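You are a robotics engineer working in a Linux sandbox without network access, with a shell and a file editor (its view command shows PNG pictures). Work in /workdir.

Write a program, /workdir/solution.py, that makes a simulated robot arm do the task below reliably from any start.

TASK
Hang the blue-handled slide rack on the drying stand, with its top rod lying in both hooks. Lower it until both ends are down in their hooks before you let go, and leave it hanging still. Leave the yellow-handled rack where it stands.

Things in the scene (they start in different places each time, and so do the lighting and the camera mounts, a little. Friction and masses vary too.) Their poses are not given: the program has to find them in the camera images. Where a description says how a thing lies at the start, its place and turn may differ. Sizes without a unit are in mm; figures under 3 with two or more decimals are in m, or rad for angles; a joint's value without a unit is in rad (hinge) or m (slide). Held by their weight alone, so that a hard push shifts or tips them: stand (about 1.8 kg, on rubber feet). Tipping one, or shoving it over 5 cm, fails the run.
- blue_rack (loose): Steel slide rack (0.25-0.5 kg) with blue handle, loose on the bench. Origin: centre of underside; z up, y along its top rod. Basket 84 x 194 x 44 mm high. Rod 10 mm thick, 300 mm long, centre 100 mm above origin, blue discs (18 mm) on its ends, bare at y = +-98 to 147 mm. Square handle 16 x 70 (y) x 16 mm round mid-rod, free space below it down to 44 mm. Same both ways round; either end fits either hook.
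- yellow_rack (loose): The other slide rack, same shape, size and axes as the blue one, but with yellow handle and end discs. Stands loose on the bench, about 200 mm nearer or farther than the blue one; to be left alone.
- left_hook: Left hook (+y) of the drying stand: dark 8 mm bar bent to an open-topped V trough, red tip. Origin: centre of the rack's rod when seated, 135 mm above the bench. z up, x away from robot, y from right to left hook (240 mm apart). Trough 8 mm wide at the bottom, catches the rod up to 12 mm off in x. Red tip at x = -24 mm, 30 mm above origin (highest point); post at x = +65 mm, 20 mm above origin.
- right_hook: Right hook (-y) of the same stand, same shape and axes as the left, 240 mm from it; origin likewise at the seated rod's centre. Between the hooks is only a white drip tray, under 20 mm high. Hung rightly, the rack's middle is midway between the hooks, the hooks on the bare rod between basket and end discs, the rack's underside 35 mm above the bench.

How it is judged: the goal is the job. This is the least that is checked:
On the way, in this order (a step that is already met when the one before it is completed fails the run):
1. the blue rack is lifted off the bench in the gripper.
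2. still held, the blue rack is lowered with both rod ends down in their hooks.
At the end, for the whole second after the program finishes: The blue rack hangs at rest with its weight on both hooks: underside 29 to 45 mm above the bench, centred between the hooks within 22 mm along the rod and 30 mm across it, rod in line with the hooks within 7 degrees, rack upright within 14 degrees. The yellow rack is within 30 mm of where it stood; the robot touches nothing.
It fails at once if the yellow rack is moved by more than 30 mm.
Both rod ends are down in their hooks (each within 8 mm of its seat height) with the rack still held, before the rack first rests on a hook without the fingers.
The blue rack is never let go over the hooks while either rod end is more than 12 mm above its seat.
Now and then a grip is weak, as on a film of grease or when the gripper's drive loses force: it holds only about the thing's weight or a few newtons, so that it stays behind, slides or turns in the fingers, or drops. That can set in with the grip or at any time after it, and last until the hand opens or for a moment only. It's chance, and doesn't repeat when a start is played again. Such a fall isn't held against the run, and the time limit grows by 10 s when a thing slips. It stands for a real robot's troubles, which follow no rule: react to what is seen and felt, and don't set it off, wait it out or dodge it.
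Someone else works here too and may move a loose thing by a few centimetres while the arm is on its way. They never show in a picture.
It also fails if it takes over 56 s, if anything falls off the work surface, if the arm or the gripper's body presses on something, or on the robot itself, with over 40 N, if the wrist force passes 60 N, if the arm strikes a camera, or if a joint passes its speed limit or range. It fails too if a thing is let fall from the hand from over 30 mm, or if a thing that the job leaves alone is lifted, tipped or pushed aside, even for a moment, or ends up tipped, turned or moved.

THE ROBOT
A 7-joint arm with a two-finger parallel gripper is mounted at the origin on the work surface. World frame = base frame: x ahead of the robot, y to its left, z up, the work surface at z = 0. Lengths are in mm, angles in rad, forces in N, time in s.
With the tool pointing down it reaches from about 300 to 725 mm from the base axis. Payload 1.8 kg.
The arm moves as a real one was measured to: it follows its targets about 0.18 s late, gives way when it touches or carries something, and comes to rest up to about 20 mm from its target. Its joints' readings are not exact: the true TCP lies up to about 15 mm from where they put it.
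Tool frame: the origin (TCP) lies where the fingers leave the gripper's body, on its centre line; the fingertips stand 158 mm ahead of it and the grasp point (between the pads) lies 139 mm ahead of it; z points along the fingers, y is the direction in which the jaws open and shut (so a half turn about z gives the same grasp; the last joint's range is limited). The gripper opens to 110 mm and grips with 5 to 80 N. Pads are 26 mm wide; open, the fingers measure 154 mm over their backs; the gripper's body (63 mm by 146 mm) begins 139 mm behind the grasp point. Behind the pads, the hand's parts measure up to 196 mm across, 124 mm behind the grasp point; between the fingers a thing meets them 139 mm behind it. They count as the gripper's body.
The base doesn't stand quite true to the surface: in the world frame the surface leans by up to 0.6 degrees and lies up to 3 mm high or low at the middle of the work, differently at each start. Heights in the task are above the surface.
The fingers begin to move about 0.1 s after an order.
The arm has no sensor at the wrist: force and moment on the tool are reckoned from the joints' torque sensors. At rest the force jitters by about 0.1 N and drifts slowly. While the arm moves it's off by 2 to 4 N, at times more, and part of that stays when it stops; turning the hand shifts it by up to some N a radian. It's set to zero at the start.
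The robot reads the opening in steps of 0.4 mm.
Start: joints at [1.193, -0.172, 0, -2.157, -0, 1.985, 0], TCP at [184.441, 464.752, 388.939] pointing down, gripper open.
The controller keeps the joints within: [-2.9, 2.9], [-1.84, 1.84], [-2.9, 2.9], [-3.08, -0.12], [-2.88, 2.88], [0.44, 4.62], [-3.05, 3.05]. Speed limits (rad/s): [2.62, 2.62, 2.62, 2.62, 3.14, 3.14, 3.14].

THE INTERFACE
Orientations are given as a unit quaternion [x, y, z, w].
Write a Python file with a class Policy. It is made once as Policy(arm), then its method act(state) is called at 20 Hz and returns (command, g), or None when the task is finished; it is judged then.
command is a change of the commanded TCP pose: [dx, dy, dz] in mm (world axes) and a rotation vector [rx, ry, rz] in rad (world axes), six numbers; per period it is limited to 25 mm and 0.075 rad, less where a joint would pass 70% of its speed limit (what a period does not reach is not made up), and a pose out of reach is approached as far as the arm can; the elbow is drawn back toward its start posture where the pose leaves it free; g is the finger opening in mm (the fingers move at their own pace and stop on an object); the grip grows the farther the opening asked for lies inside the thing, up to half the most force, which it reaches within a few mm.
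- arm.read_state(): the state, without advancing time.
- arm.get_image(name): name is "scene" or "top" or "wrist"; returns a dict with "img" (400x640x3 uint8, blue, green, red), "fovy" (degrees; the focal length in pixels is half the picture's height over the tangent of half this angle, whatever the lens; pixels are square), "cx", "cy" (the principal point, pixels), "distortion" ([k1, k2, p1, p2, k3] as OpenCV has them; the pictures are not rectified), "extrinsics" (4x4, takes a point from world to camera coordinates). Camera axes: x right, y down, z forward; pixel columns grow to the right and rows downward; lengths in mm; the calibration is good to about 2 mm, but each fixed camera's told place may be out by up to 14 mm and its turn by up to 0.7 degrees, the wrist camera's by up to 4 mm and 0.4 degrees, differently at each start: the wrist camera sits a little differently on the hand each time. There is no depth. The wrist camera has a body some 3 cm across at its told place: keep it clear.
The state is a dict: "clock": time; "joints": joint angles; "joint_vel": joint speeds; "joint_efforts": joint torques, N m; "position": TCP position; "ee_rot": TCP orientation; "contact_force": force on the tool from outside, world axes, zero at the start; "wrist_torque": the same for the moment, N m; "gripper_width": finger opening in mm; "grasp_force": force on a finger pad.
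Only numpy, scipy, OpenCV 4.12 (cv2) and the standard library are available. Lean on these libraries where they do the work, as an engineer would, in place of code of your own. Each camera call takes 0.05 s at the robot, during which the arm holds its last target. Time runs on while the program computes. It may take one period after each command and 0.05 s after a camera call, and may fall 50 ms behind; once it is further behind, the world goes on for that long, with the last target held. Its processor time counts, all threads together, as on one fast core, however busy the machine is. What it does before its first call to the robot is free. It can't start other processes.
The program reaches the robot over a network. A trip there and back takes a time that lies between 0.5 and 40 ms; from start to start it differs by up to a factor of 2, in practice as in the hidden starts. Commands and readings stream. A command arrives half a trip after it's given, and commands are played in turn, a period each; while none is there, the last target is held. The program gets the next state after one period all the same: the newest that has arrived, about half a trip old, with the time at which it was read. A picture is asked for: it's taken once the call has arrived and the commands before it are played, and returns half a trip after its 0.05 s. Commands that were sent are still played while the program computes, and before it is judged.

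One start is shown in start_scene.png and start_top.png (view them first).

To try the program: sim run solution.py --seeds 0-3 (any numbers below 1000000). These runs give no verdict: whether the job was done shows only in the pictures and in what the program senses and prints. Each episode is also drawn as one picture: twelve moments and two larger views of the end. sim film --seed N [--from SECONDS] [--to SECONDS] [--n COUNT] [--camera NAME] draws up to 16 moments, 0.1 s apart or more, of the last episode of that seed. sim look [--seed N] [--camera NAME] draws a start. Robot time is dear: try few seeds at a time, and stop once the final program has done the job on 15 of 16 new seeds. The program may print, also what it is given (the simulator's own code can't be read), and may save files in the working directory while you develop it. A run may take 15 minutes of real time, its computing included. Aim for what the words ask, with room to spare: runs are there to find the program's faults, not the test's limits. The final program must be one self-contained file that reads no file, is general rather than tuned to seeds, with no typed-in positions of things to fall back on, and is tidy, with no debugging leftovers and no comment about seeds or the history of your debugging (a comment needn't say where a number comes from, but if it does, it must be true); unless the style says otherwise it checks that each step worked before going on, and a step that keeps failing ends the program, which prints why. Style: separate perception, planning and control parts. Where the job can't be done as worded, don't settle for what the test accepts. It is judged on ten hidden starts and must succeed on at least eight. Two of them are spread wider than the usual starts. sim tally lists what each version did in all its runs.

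View /workdir/start_scene.png

View /workdir/start_top.png

```bash
cd /workdir; ls -la; sim --help; sim run --help; sim look --help; sim film --help; nproc; python3 -V; python3 -c "import scipy, numpy; print(scipy.__version__, numpy.__version__)"
```

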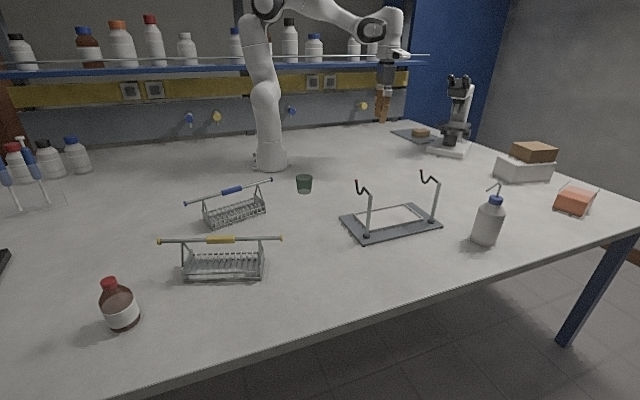

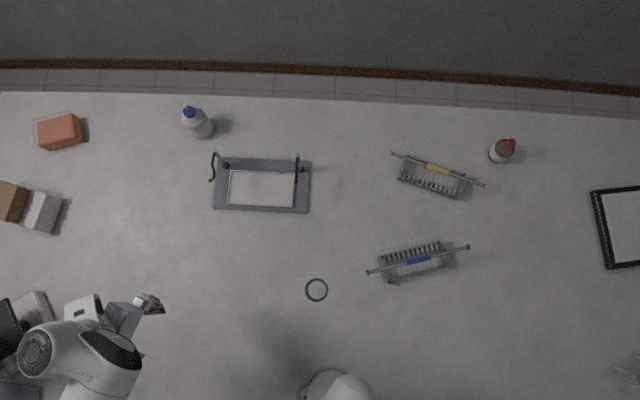

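```text
total 688
drwxr-xr-x  3 agent agent   4096 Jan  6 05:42 .
drwxr-xr-x 23 root  root    4096 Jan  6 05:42 ..
drwxr-xr-x  2 agent agent   4096 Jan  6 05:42 pics
-rw-r--r--  1 agent agent 370487 Jan  1  1970 start_scene.png
-rw-r--r--  1 agent agent 318508 Jan  1  1970 start_top.png
usage: sim [-h] {run,look,film,tally} ...

positional arguments:
  {run,look,film,tally}

options:
  -h, --help            show this help message and exit
usage: sim run [-h] [--seeds SEEDS] [--film] program

positional arguments:
  program

options:
  -h, --help     show this help message and exit
  --seeds SEEDS
  --film
usage: sim look [-h] [--seed SEED] [--camera CAMERA]

options:
  -h, --help       show this help message and exit
  --seed SEED
  --camera CAMERA
usage: sim film [-h] [--seed SEED] [--from START] [--to STOP] [--n N]
                [--camera CAMERA]

options:
  -h, --help       show this help message and exit
  --seed SEED
  --from START
  --to STOP
  --n N
  --camera CAMERA
4
Python 3.13.15
1.16.1 2.3.5
```

```bash
cd /workdir; for s in 1 2 3; do sim look --seed $s; done; sim look --seed 1 --camera wrist; ls pics; sim tally
```

```text
picture: /workdir/pics/look_1.png
picture: /workdir/pics/look_2.png
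picture: /workdir/pics/look_3.png
picture: /workdir/pics/look_4.png
look_1.png
look_2.png
look_3.png
look_4.png
no runs yet
```

View /workdir/pics/look_1.png

View /workdir/pics/look_2.png

View /workdir/pics/look_4.png

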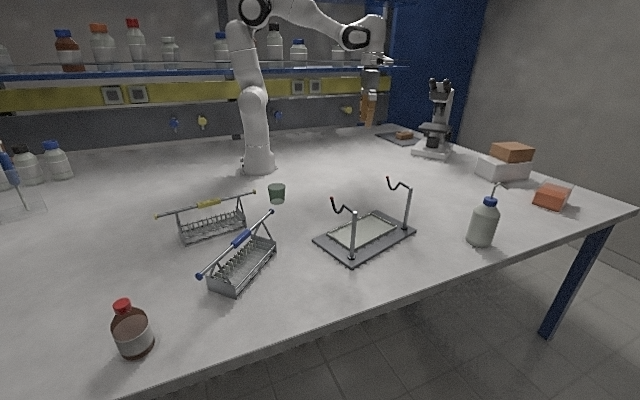

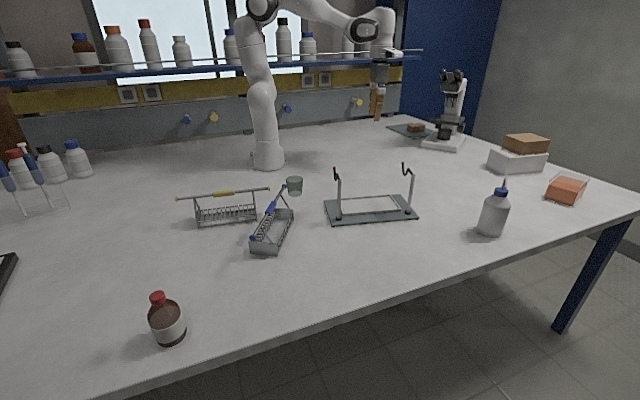

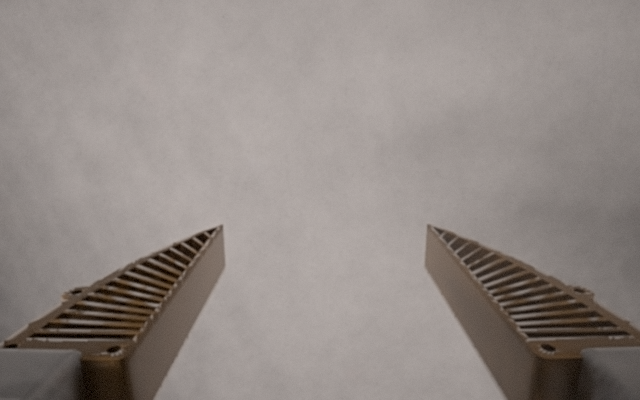

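```bash
cd /workdir; mkdir -p data; cat > probe0.py <<'E'
import pickle, os, numpy as np
class Policy:
    def __init__(s, arm): s.arm=arm
    def act(s, st):
        d={n:s.arm.get_image(n) for n in ("scene","top","wrist")}
        d['state']=st
        import time
        pickle.dump(d,open('/workdir/data/start_%d.pkl'%time.time_ns(),'wb'))
        np.set_printoptions(precision=3,suppress=True)
        print(st)
        for n in ("scene","top","wrist"):
            print(n,{k:v for k,v in d[n].items() if k!='img'})
        return None
E
sim run probe0.py --seeds 0-1; ls data
```

```text
seed 0: ran (1.55 s)
  peaks (forces smoothed over 0.04 s; joint_speed as a share of its limit): {'wrist_N': 0.07, 'joint_speed': 0.0}
  printed:
    {'clock': 0.0, 'joints': array([ 1.193, -0.162,  0.   , -2.156,  0.   ,  1.985,  0.   ]), 'joint_vel': array([-0.002, -0.001, -0.002, -0.   ,  0.001,  0.003,  0.   ]), 'joint_efforts': array([ -0.074, -28.84 ,  -0.251,  25.878,   0.744,   2.813,  -0.031]), 'position': array([184.691, 465.384, 384.36 ]), 'ee_rot': array([ 0.827,  0.562, -0.004,  0.002]), 'contact_force': array([0., 0., 0.]), 'wrist_torque': array([-0.004, -0.003, -0.007]), 'grasp_force': 0.0, 'gripper_width': 110.376}
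    scene {'fovy': 68.75384162784124, 'cx': 311.3846735523546, 'cy': 196.7805715687573, 'distortion': array([-0.017,  0.   ,  0.   ,  0.   ,  0.   ]), 'extrinsics': array([[   0.369,    0.93 ,    0.013, -230.393],
           [   0.445,   -0.164,   -0.881, -133.509],
           [  -0.816,    0.33 ,   -0.474, 1421.994],
           [   0.   ,    0.   ,    0.   ,    1.   ]])}
    top {'fovy': 52.72300266637733, 'cx': 326.14413671859165, 'cy': 203.19723933054422, 'distortion': array([-0.085,  0.   ,  0.   ,  0.   ,  0.   ]), 'extrinsics': array([[  -0.031,   -0.999,   -0.008,   38.846],
           [  -0.977,    0.032,   -0.209,  556.762],
           [   0.209,    0.002,   -0.978, 1134.158],
           [   0.   ,    0.   ,    0.   ,    1.   ]])}
    wrist {'fovy': 50.317208721066315, 'cx': 318.6234665830487, 'cy': 198.52927184941538, 'distortion': array([-0.047,  0.   ,  0.   ,  0.   ,  0.   ]), 'extrinsics': array([[  0.93 ,  -0.368,  -0.001,   5.204],
           [ -0.357,  -0.901,   0.246, 451.866],
           [ -0.091,  -0.228,  -0.969, 576.542],
           [  0.   ,   0.   ,   0.   ,   1.   ]])}
seed 1: ran (1.54 s)
  peaks (forces smoothed over 0.04 s; joint_speed as a share of its limit): {'wrist_N': 0.07, 'joint_speed': 0.0}
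  printed:
    {'clock': 0.0, 'joints': array([ 1.193, -0.162,  0.   , -2.156,  0.   ,  1.985, -0.   ]), 'joint_vel': array([-0.002,  0.   ,  0.002,  0.002,  0.001,  0.002,  0.001]), 'joint_efforts': array([ -0.224, -28.573,  -0.42 ,  25.959,   0.753,   2.847,  -0.031]), 'position': array([184.693, 465.388, 384.344]), 'ee_rot': array([ 0.827,  0.562, -0.004,  0.002]), 'contact_force': array([0., 0., 0.]), 'wrist_torque': array([ 0.007, -0.015,  0.004]), 'grasp_force': 0.0, 'gripper_width': 110.376}
    scene {'fovy': 68.75384162784124, 'cx': 311.3846735523546, 'cy': 196.7805715687573, 'distortion': array([-0.017,  0.   ,  0.   ,  0.   ,  0.   ]), 'extrinsics': array([[   0.392,    0.92 ,    0.007, -247.659],
           [   0.408,   -0.167,   -0.897, -131.029],
           [  -0.824,    0.355,   -0.441, 1413.462],
           [   0.   ,    0.   ,    0.   ,    1.   ]])}
    top {'fovy': 52.72300266637733, 'cx': 326.14413671859165, 'cy': 203.19723933054422, 'distortion': array([-0.085,  0.   ,  0.   ,  0.   ,  0.   ]), 'extrinsics': array([[  -0.04 ,   -0.999,   -0.013,   67.242],
           [  -0.977,    0.042,   -0.208,  540.097],
           [   0.208,    0.004,   -0.978, 1152.399],
           [   0.   ,    0.   ,    0.   ,    1.   ]])}
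    wrist {'fovy': 50.317208721066315, 'cx': 318.6234665830487, 'cy': 198.52927184941538, 'distortion': array([-0.047,  0.   ,  0.   ,  0.   ,  0.   ]), 'extrinsics': array([[  0.93 ,  -0.368,  -0.001,   5.201],
           [ -0.357,  -0.901,   0.246, 451.865],
           [ -0.091,  -0.228,  -0.969, 576.535],
           [  0.   ,   0.   ,   0.   ,   1.   ]])}
2 run
start_1799214162933968885.pkl
start_1799214163584190303.pkl
```

```bash
cd /workdir; cat > a.py <<'E'
import pickle,glob,numpy as np,cv2
from scipy.spatial.transform import Rotation as R
np.set_printoptions(precision=3,suppress=True)
for f in sorted(glob.glob('data/start*')):
    d=pickle.load(open(f,'rb'))
    st=d['state'];T=np.eye(4);T[:3,:3]=R.from_quat(st['ee_rot']).as_matrix();T[:3,3]=st['position']
    print(T);print(np.linalg.inv(T)@np.linalg.inv(d['wrist']['extrinsics']))
    for n in('top','scene'):print(np.linalg.inv(d[n]['extrinsics'])[:3,3])
t=d['top']['img'][90:330,170:530];s=d['scene']['img'][150:310,130:450]
cv2.imwrite('t.png',cv2.resize(t,None,fx=4,fy=4,interpolation=cv2.INTER_CUBIC))
cv2.imwrite('s.png',cv2.resize(s,None,fx=4.5,fy=4.5,interpolation=cv2.INTER_CUBIC))
E
python3 a.py; for s in 3 4 5 6 7 8 9 10 11 12 13 14; do sim look --seed $s --camera top; done; sim tally
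```

View /workdir/t.png

View /workdir/s.png

```text
[[  0.369   0.929  -0.003 184.693]
 [  0.929  -0.369  -0.008 465.388]
 [ -0.009  -0.     -1.    384.344]
 [  0.      0.      0.      1.   ]]
[[  0.001  -0.971  -0.237  78.335]
 [  1.      0.001  -0.     -5.562]
 [  0.     -0.237   0.971 -64.277]
 [  0.      0.      0.      1.   ]]
[ 290.355   39.837 1240.305]
[1315.889 -295.387  507.505]
[[  0.369   0.929  -0.003 184.691]
 [  0.929  -0.369  -0.008 465.384]
 [ -0.009  -0.     -1.    384.36 ]
 [  0.      0.      0.      1.   ]]
[[  0.001  -0.971  -0.237  78.336]
 [  1.      0.001  -0.     -5.564]
 [  0.     -0.237   0.971 -64.276]
 [  0.      0.      0.      1.   ]]
[ 308.59    19.062 1225.649]
[1305.104 -277.45   559.193]
picture: /workdir/pics/look_5.png
picture: /workdir/pics/look_6.png
picture: /workdir/pics/look_7.png
picture: /workdir/pics/look_8.png
picture: /workdir/pics/look_9.png
picture: /workdir/pics/look_10.png
picture: /workdir/pics/look_11.png
picture: /workdir/pics/look_12.png
picture: /workdir/pics/look_13.png
picture: /workdir/pics/look_14.png
picture: /workdir/pics/look_15.png
picture: /workdir/pics/look_16.png
version 1, probe0.py: 2 runs, on seeds 0-1; peak wrist force 0 N, highest fall 0 mm, largest shift of a thing to be left alone 0 mm
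The program as it stands hasn't run.
```

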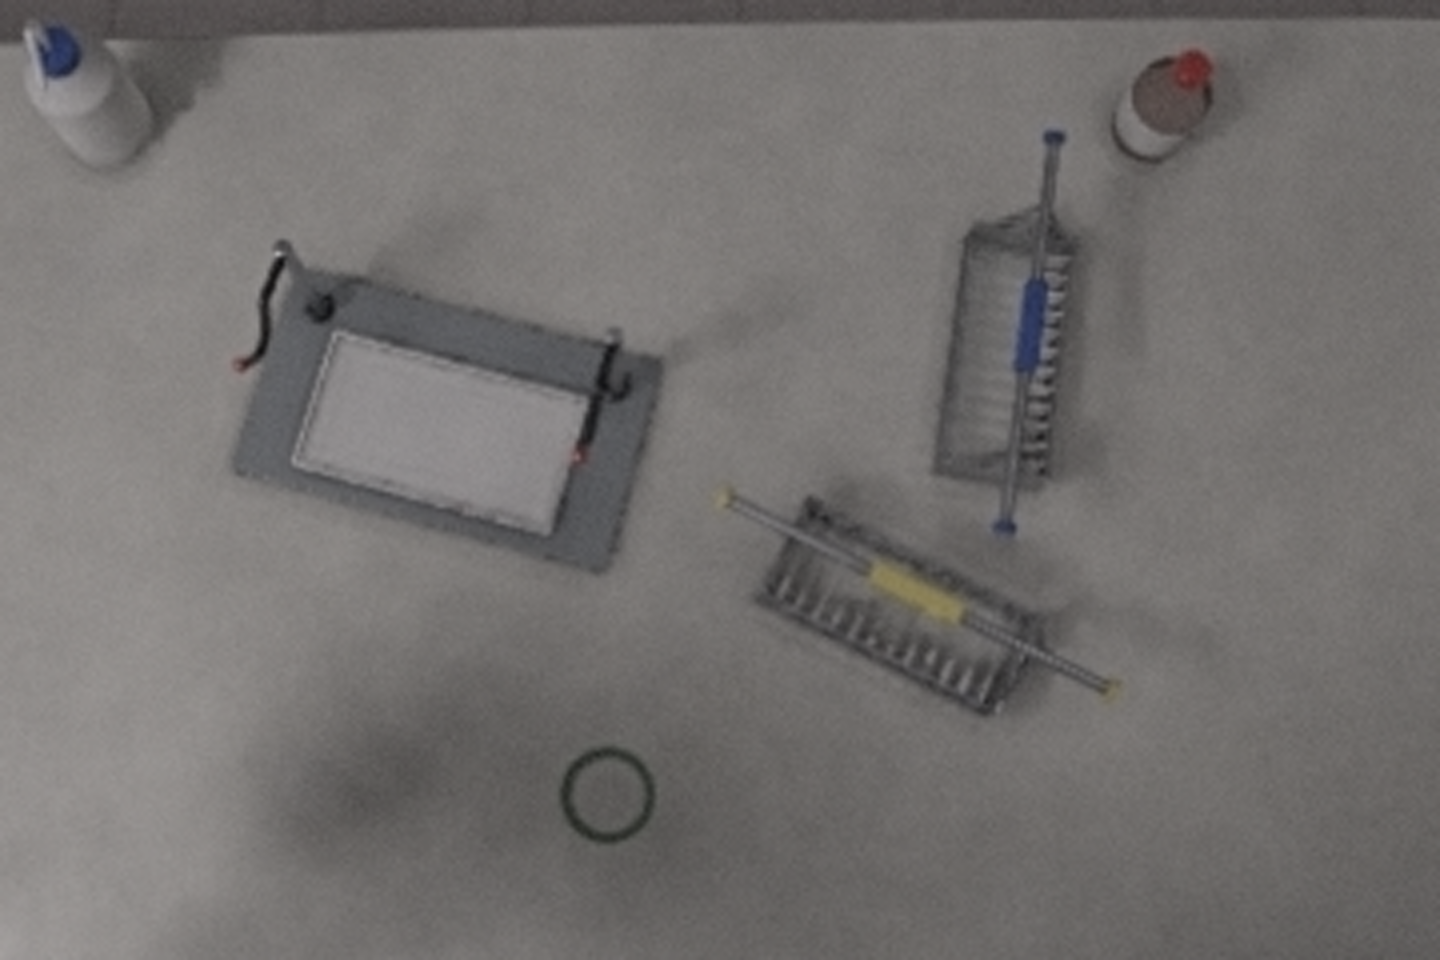

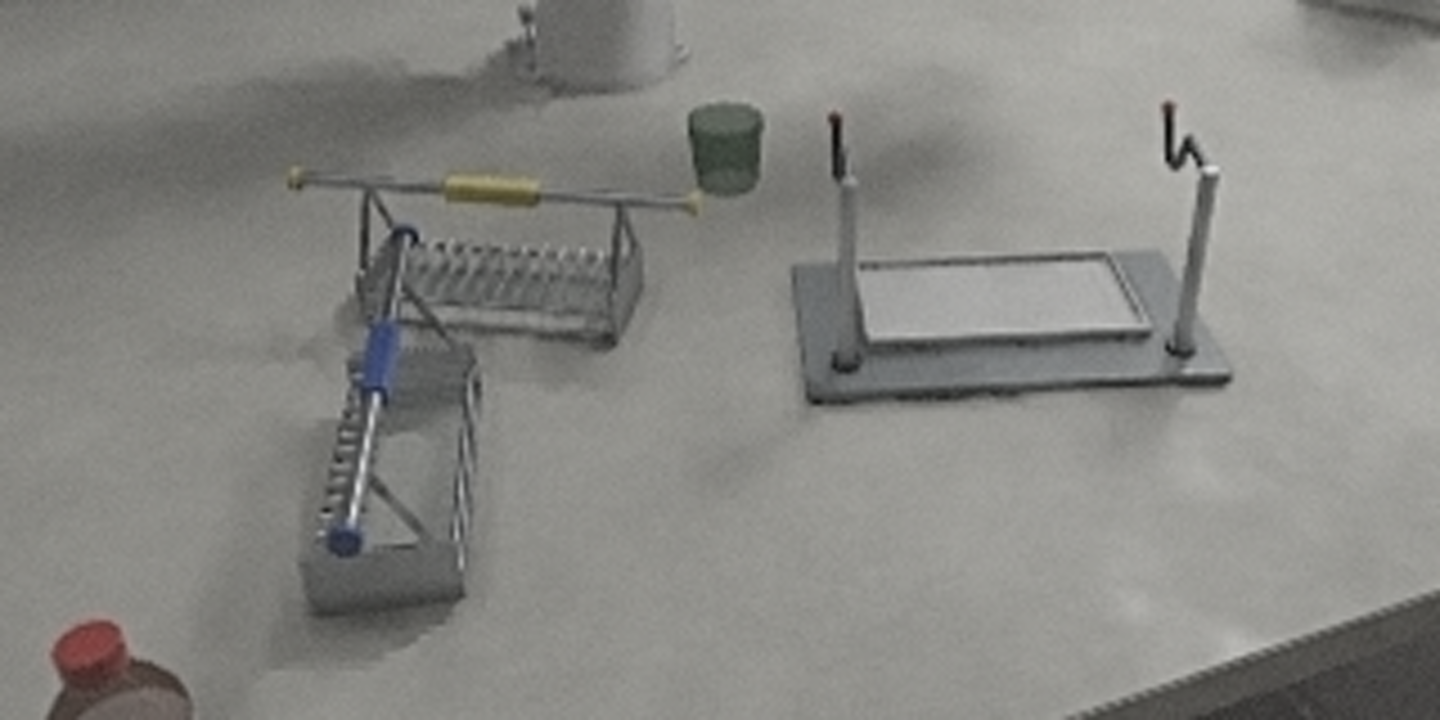

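```bash
cd /workdir; python3 -c "
import cv2,numpy as np
I=[cv2.imread(f'pics/look_{i}.png') for i in range(5,17)]
print(I[0].shape)
cv2.imwrite('m.png',np.vstack([np.hstack(I[i:i+3]) for i in range(0,12,3)]))"
```

View /workdir/m.png

```text
(400, 640, 3)
```

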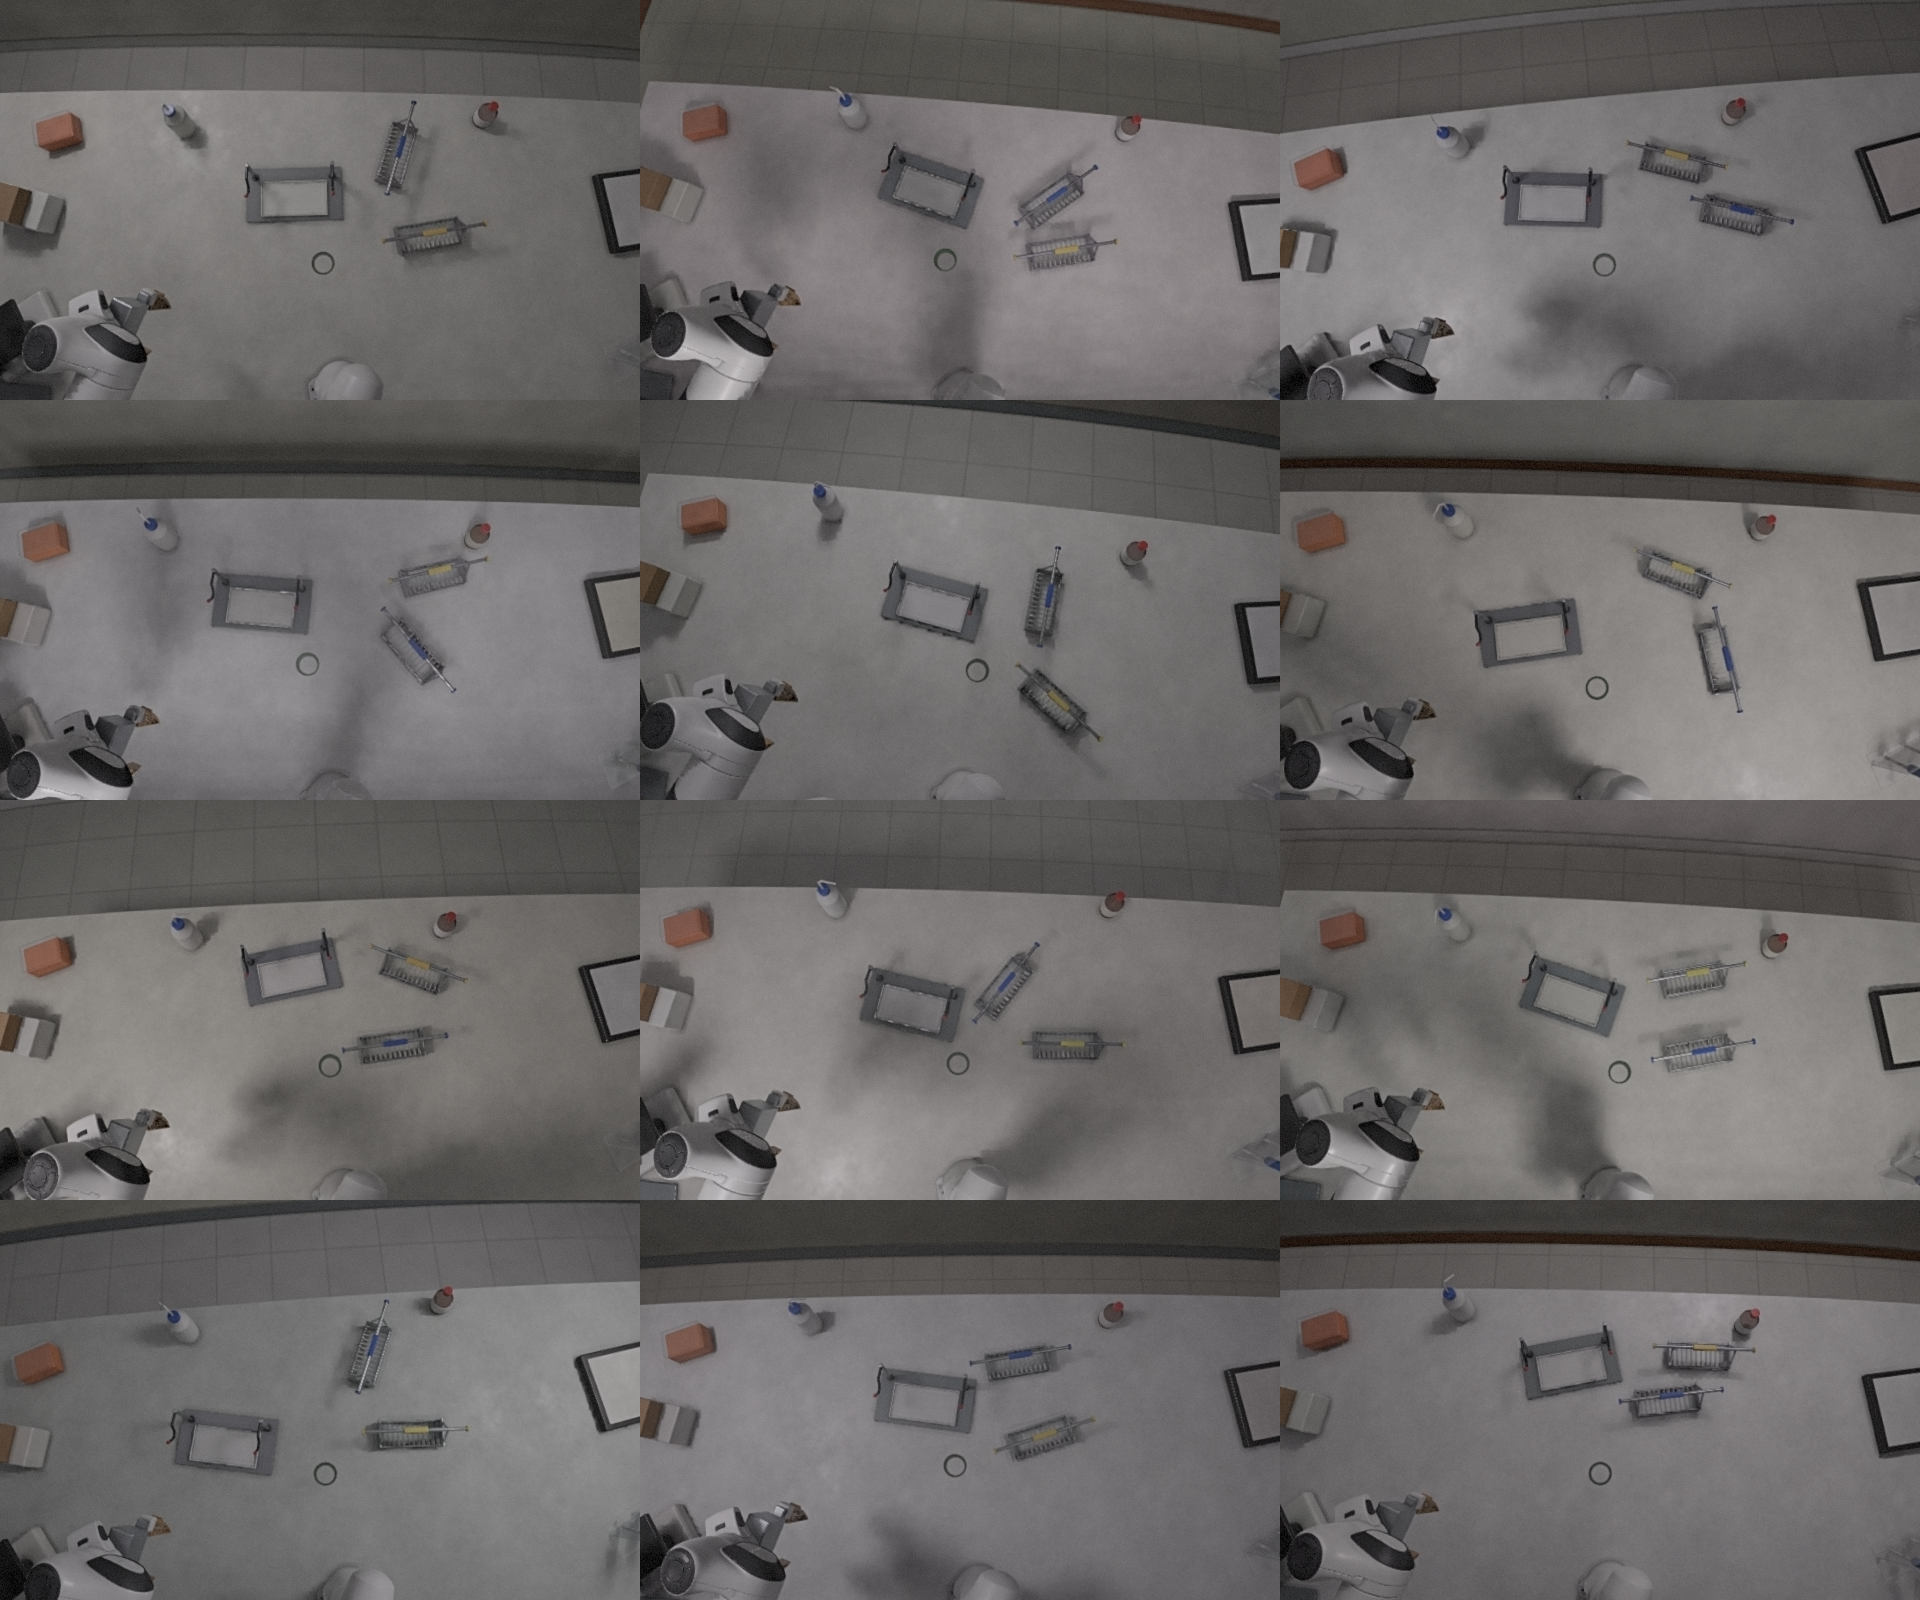

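```bash
cd /workdir; for s in 15 16 17 18 19 20 21 22 23 24 25 26; do sim look --seed $s --camera top >/dev/null; done; cat > a.py <<'E'
import cv2,numpy as np
def sc(img):
    f=cv2.GaussianBlur(img.astype(np.float32),(0,0),0.7)
    f*= (np.median(f[::8,::8].reshape(-1,3),0).mean()/np.median(f[::8,::8].reshape(-1,3),0))
    b,g,r=cv2.split(f)
    return b-np.maximum(r,g), r-np.maximum(g,b)
o=[]
for i in range(5,29):
    im=cv2.imread(f'pics/look_{i}.png');B,Rd=sc(im)
    v=np.dstack([np.clip(B*10,0,255),im[...,1]*.3,np.clip(Rd*10,0,255)]).astype(np.uint8)
    o.append(v[70:330,130:530])
    for s in (Rd,B):
        n,l,st,c=cv2.connectedComponentsWithStats((s[70:330,130:530]>7).astype(np.uint8))
        print(i,[(int(st[k,4]),int(s[70:330,130:530][l==k].max())) for k in range(1,n)])
cv2.imwrite('m.png',np.vstack([np.hstack(o[i:i+4]) for i in range(0,24,4)]))
E
python3 a.py
```

View /workdir/m.png

```text
5 [(261, 51), (13, 12), (17, 13), (115, 11), (137, 9)]
5 [(14, 9), (140, 19), (222, 31), (18, 10)]
6 [(278, 58), (14, 11), (10, 10), (73, 9), (211, 14)]
6 [(172, 36), (30, 13), (234, 35), (35, 16)]
7 [(297, 50), (114, 10), (17, 13), (17, 13)]
7 [(195, 42), (32, 14), (271, 35), (27, 12)]
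8 [(327, 54), (66, 8), (12, 10), (16, 12), (213, 13)]
8 [(176, 34), (8, 8), (250, 29), (20, 11)]
9 [(254, 57), (2, 7), (16, 13), (20, 15), (23, 9), (43, 8), (35, 7)]
9 [(191, 38), (20, 11), (239, 36), (20, 11)]
10 [(1352, 13), (309, 59), (22, 16), (26, 16), (108, 9)]
10 [(184, 35), (17, 10), (290, 39), (22, 10)]
11 [(290, 46), (6, 9), (138, 13), (13, 12), (129, 9)]
11 [(210, 40), (68, 7), (9, 7), (37, 7), (14, 7), (79, 7), (198, 8), (35, 7), (21, 12), (250, 34), (18, 10)]
12 [(321, 52), (17, 13), (19, 14), (9, 7), (7, 7)]
12 [(198, 39), (28, 14), (249, 34), (30, 13)]
13 [(327, 53), (27, 17), (19, 14), (222, 13)]
13 [(194, 44), (38, 17), (271, 45), (30, 13)]
14 [(310, 53), (28, 7), (1, 7), (25, 16), (22, 14), (157, 15)]
14 [(20, 11), (190, 37), (225, 36), (13, 9)]
15 [(265, 46), (18, 12), (19, 13), (52, 8), (2, 7)]
15 [(169, 33), (11, 9), (218, 29), (4, 7)]
16 [(261, 49), (105, 10), (25, 16), (24, 18), (184, 11)]
16 [(179, 36), (13, 9), (241, 31), (17, 11)]
17 [(145, 39), (22, 14), (14, 11), (189, 12)]
17 [(169, 30), (11, 8), (230, 31), (21, 11)]
18 [(335, 59), (31, 18), (23, 16), (257, 16)]
18 [(197, 40), (19, 10), (248, 39), (22, 12)]
19 [(239, 46), (71, 8), (21, 14), (14, 12)]
19 [(119, 30), (14, 10), (224, 28), (17, 10)]
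20 [(320, 51), (24, 16), (5, 10), (213, 15)]
20 [(197, 37), (26, 12), (318, 49), (26, 7), (1, 7), (40, 16)]
21 [(164, 50), (105, 10), (25, 13), (7, 9), (215, 11)]
21 [(121, 26), (10, 8), (229, 26), (17, 11)]
22 [(236, 39), (93, 9), (23, 16), (14, 12), (144, 9)]
22 [(234, 41), (81, 8), (261, 8), (96, 8), (7, 7), (335, 8), (236, 7), (13, 9), (268, 30), (27, 12)]
23 [(253, 48), (117, 11), (9, 10), (6, 9)]
23 [(182, 26), (20, 11), (229, 30), (10, 9)]
24 [(224, 50), (95, 9), (14, 12), (20, 14), (43, 10), (24, 8)]
24 [(196, 33), (16, 10), (279, 37), (25, 13)]
25 [(218, 40), (23, 15), (13, 11), (63, 8), (178, 11)]
25 [(161, 40), (21, 11), (327, 30), (16, 7), (21, 11), (3, 7)]
26 [(250, 43), (19, 14), (20, 15), (54, 8), (6, 7)]
26 [(183, 36), (25, 12), (224, 32), (18, 10)]
27 [(153, 29), (13, 11), (6, 9), (108, 10), (171, 11)]
27 [(146, 29), (11, 9), (207, 27), (14, 10)]
28 [(315, 56), (21, 15), (19, 12), (103, 9)]
28 [(172, 34), (8, 8), (244, 29), (16, 10)]
```

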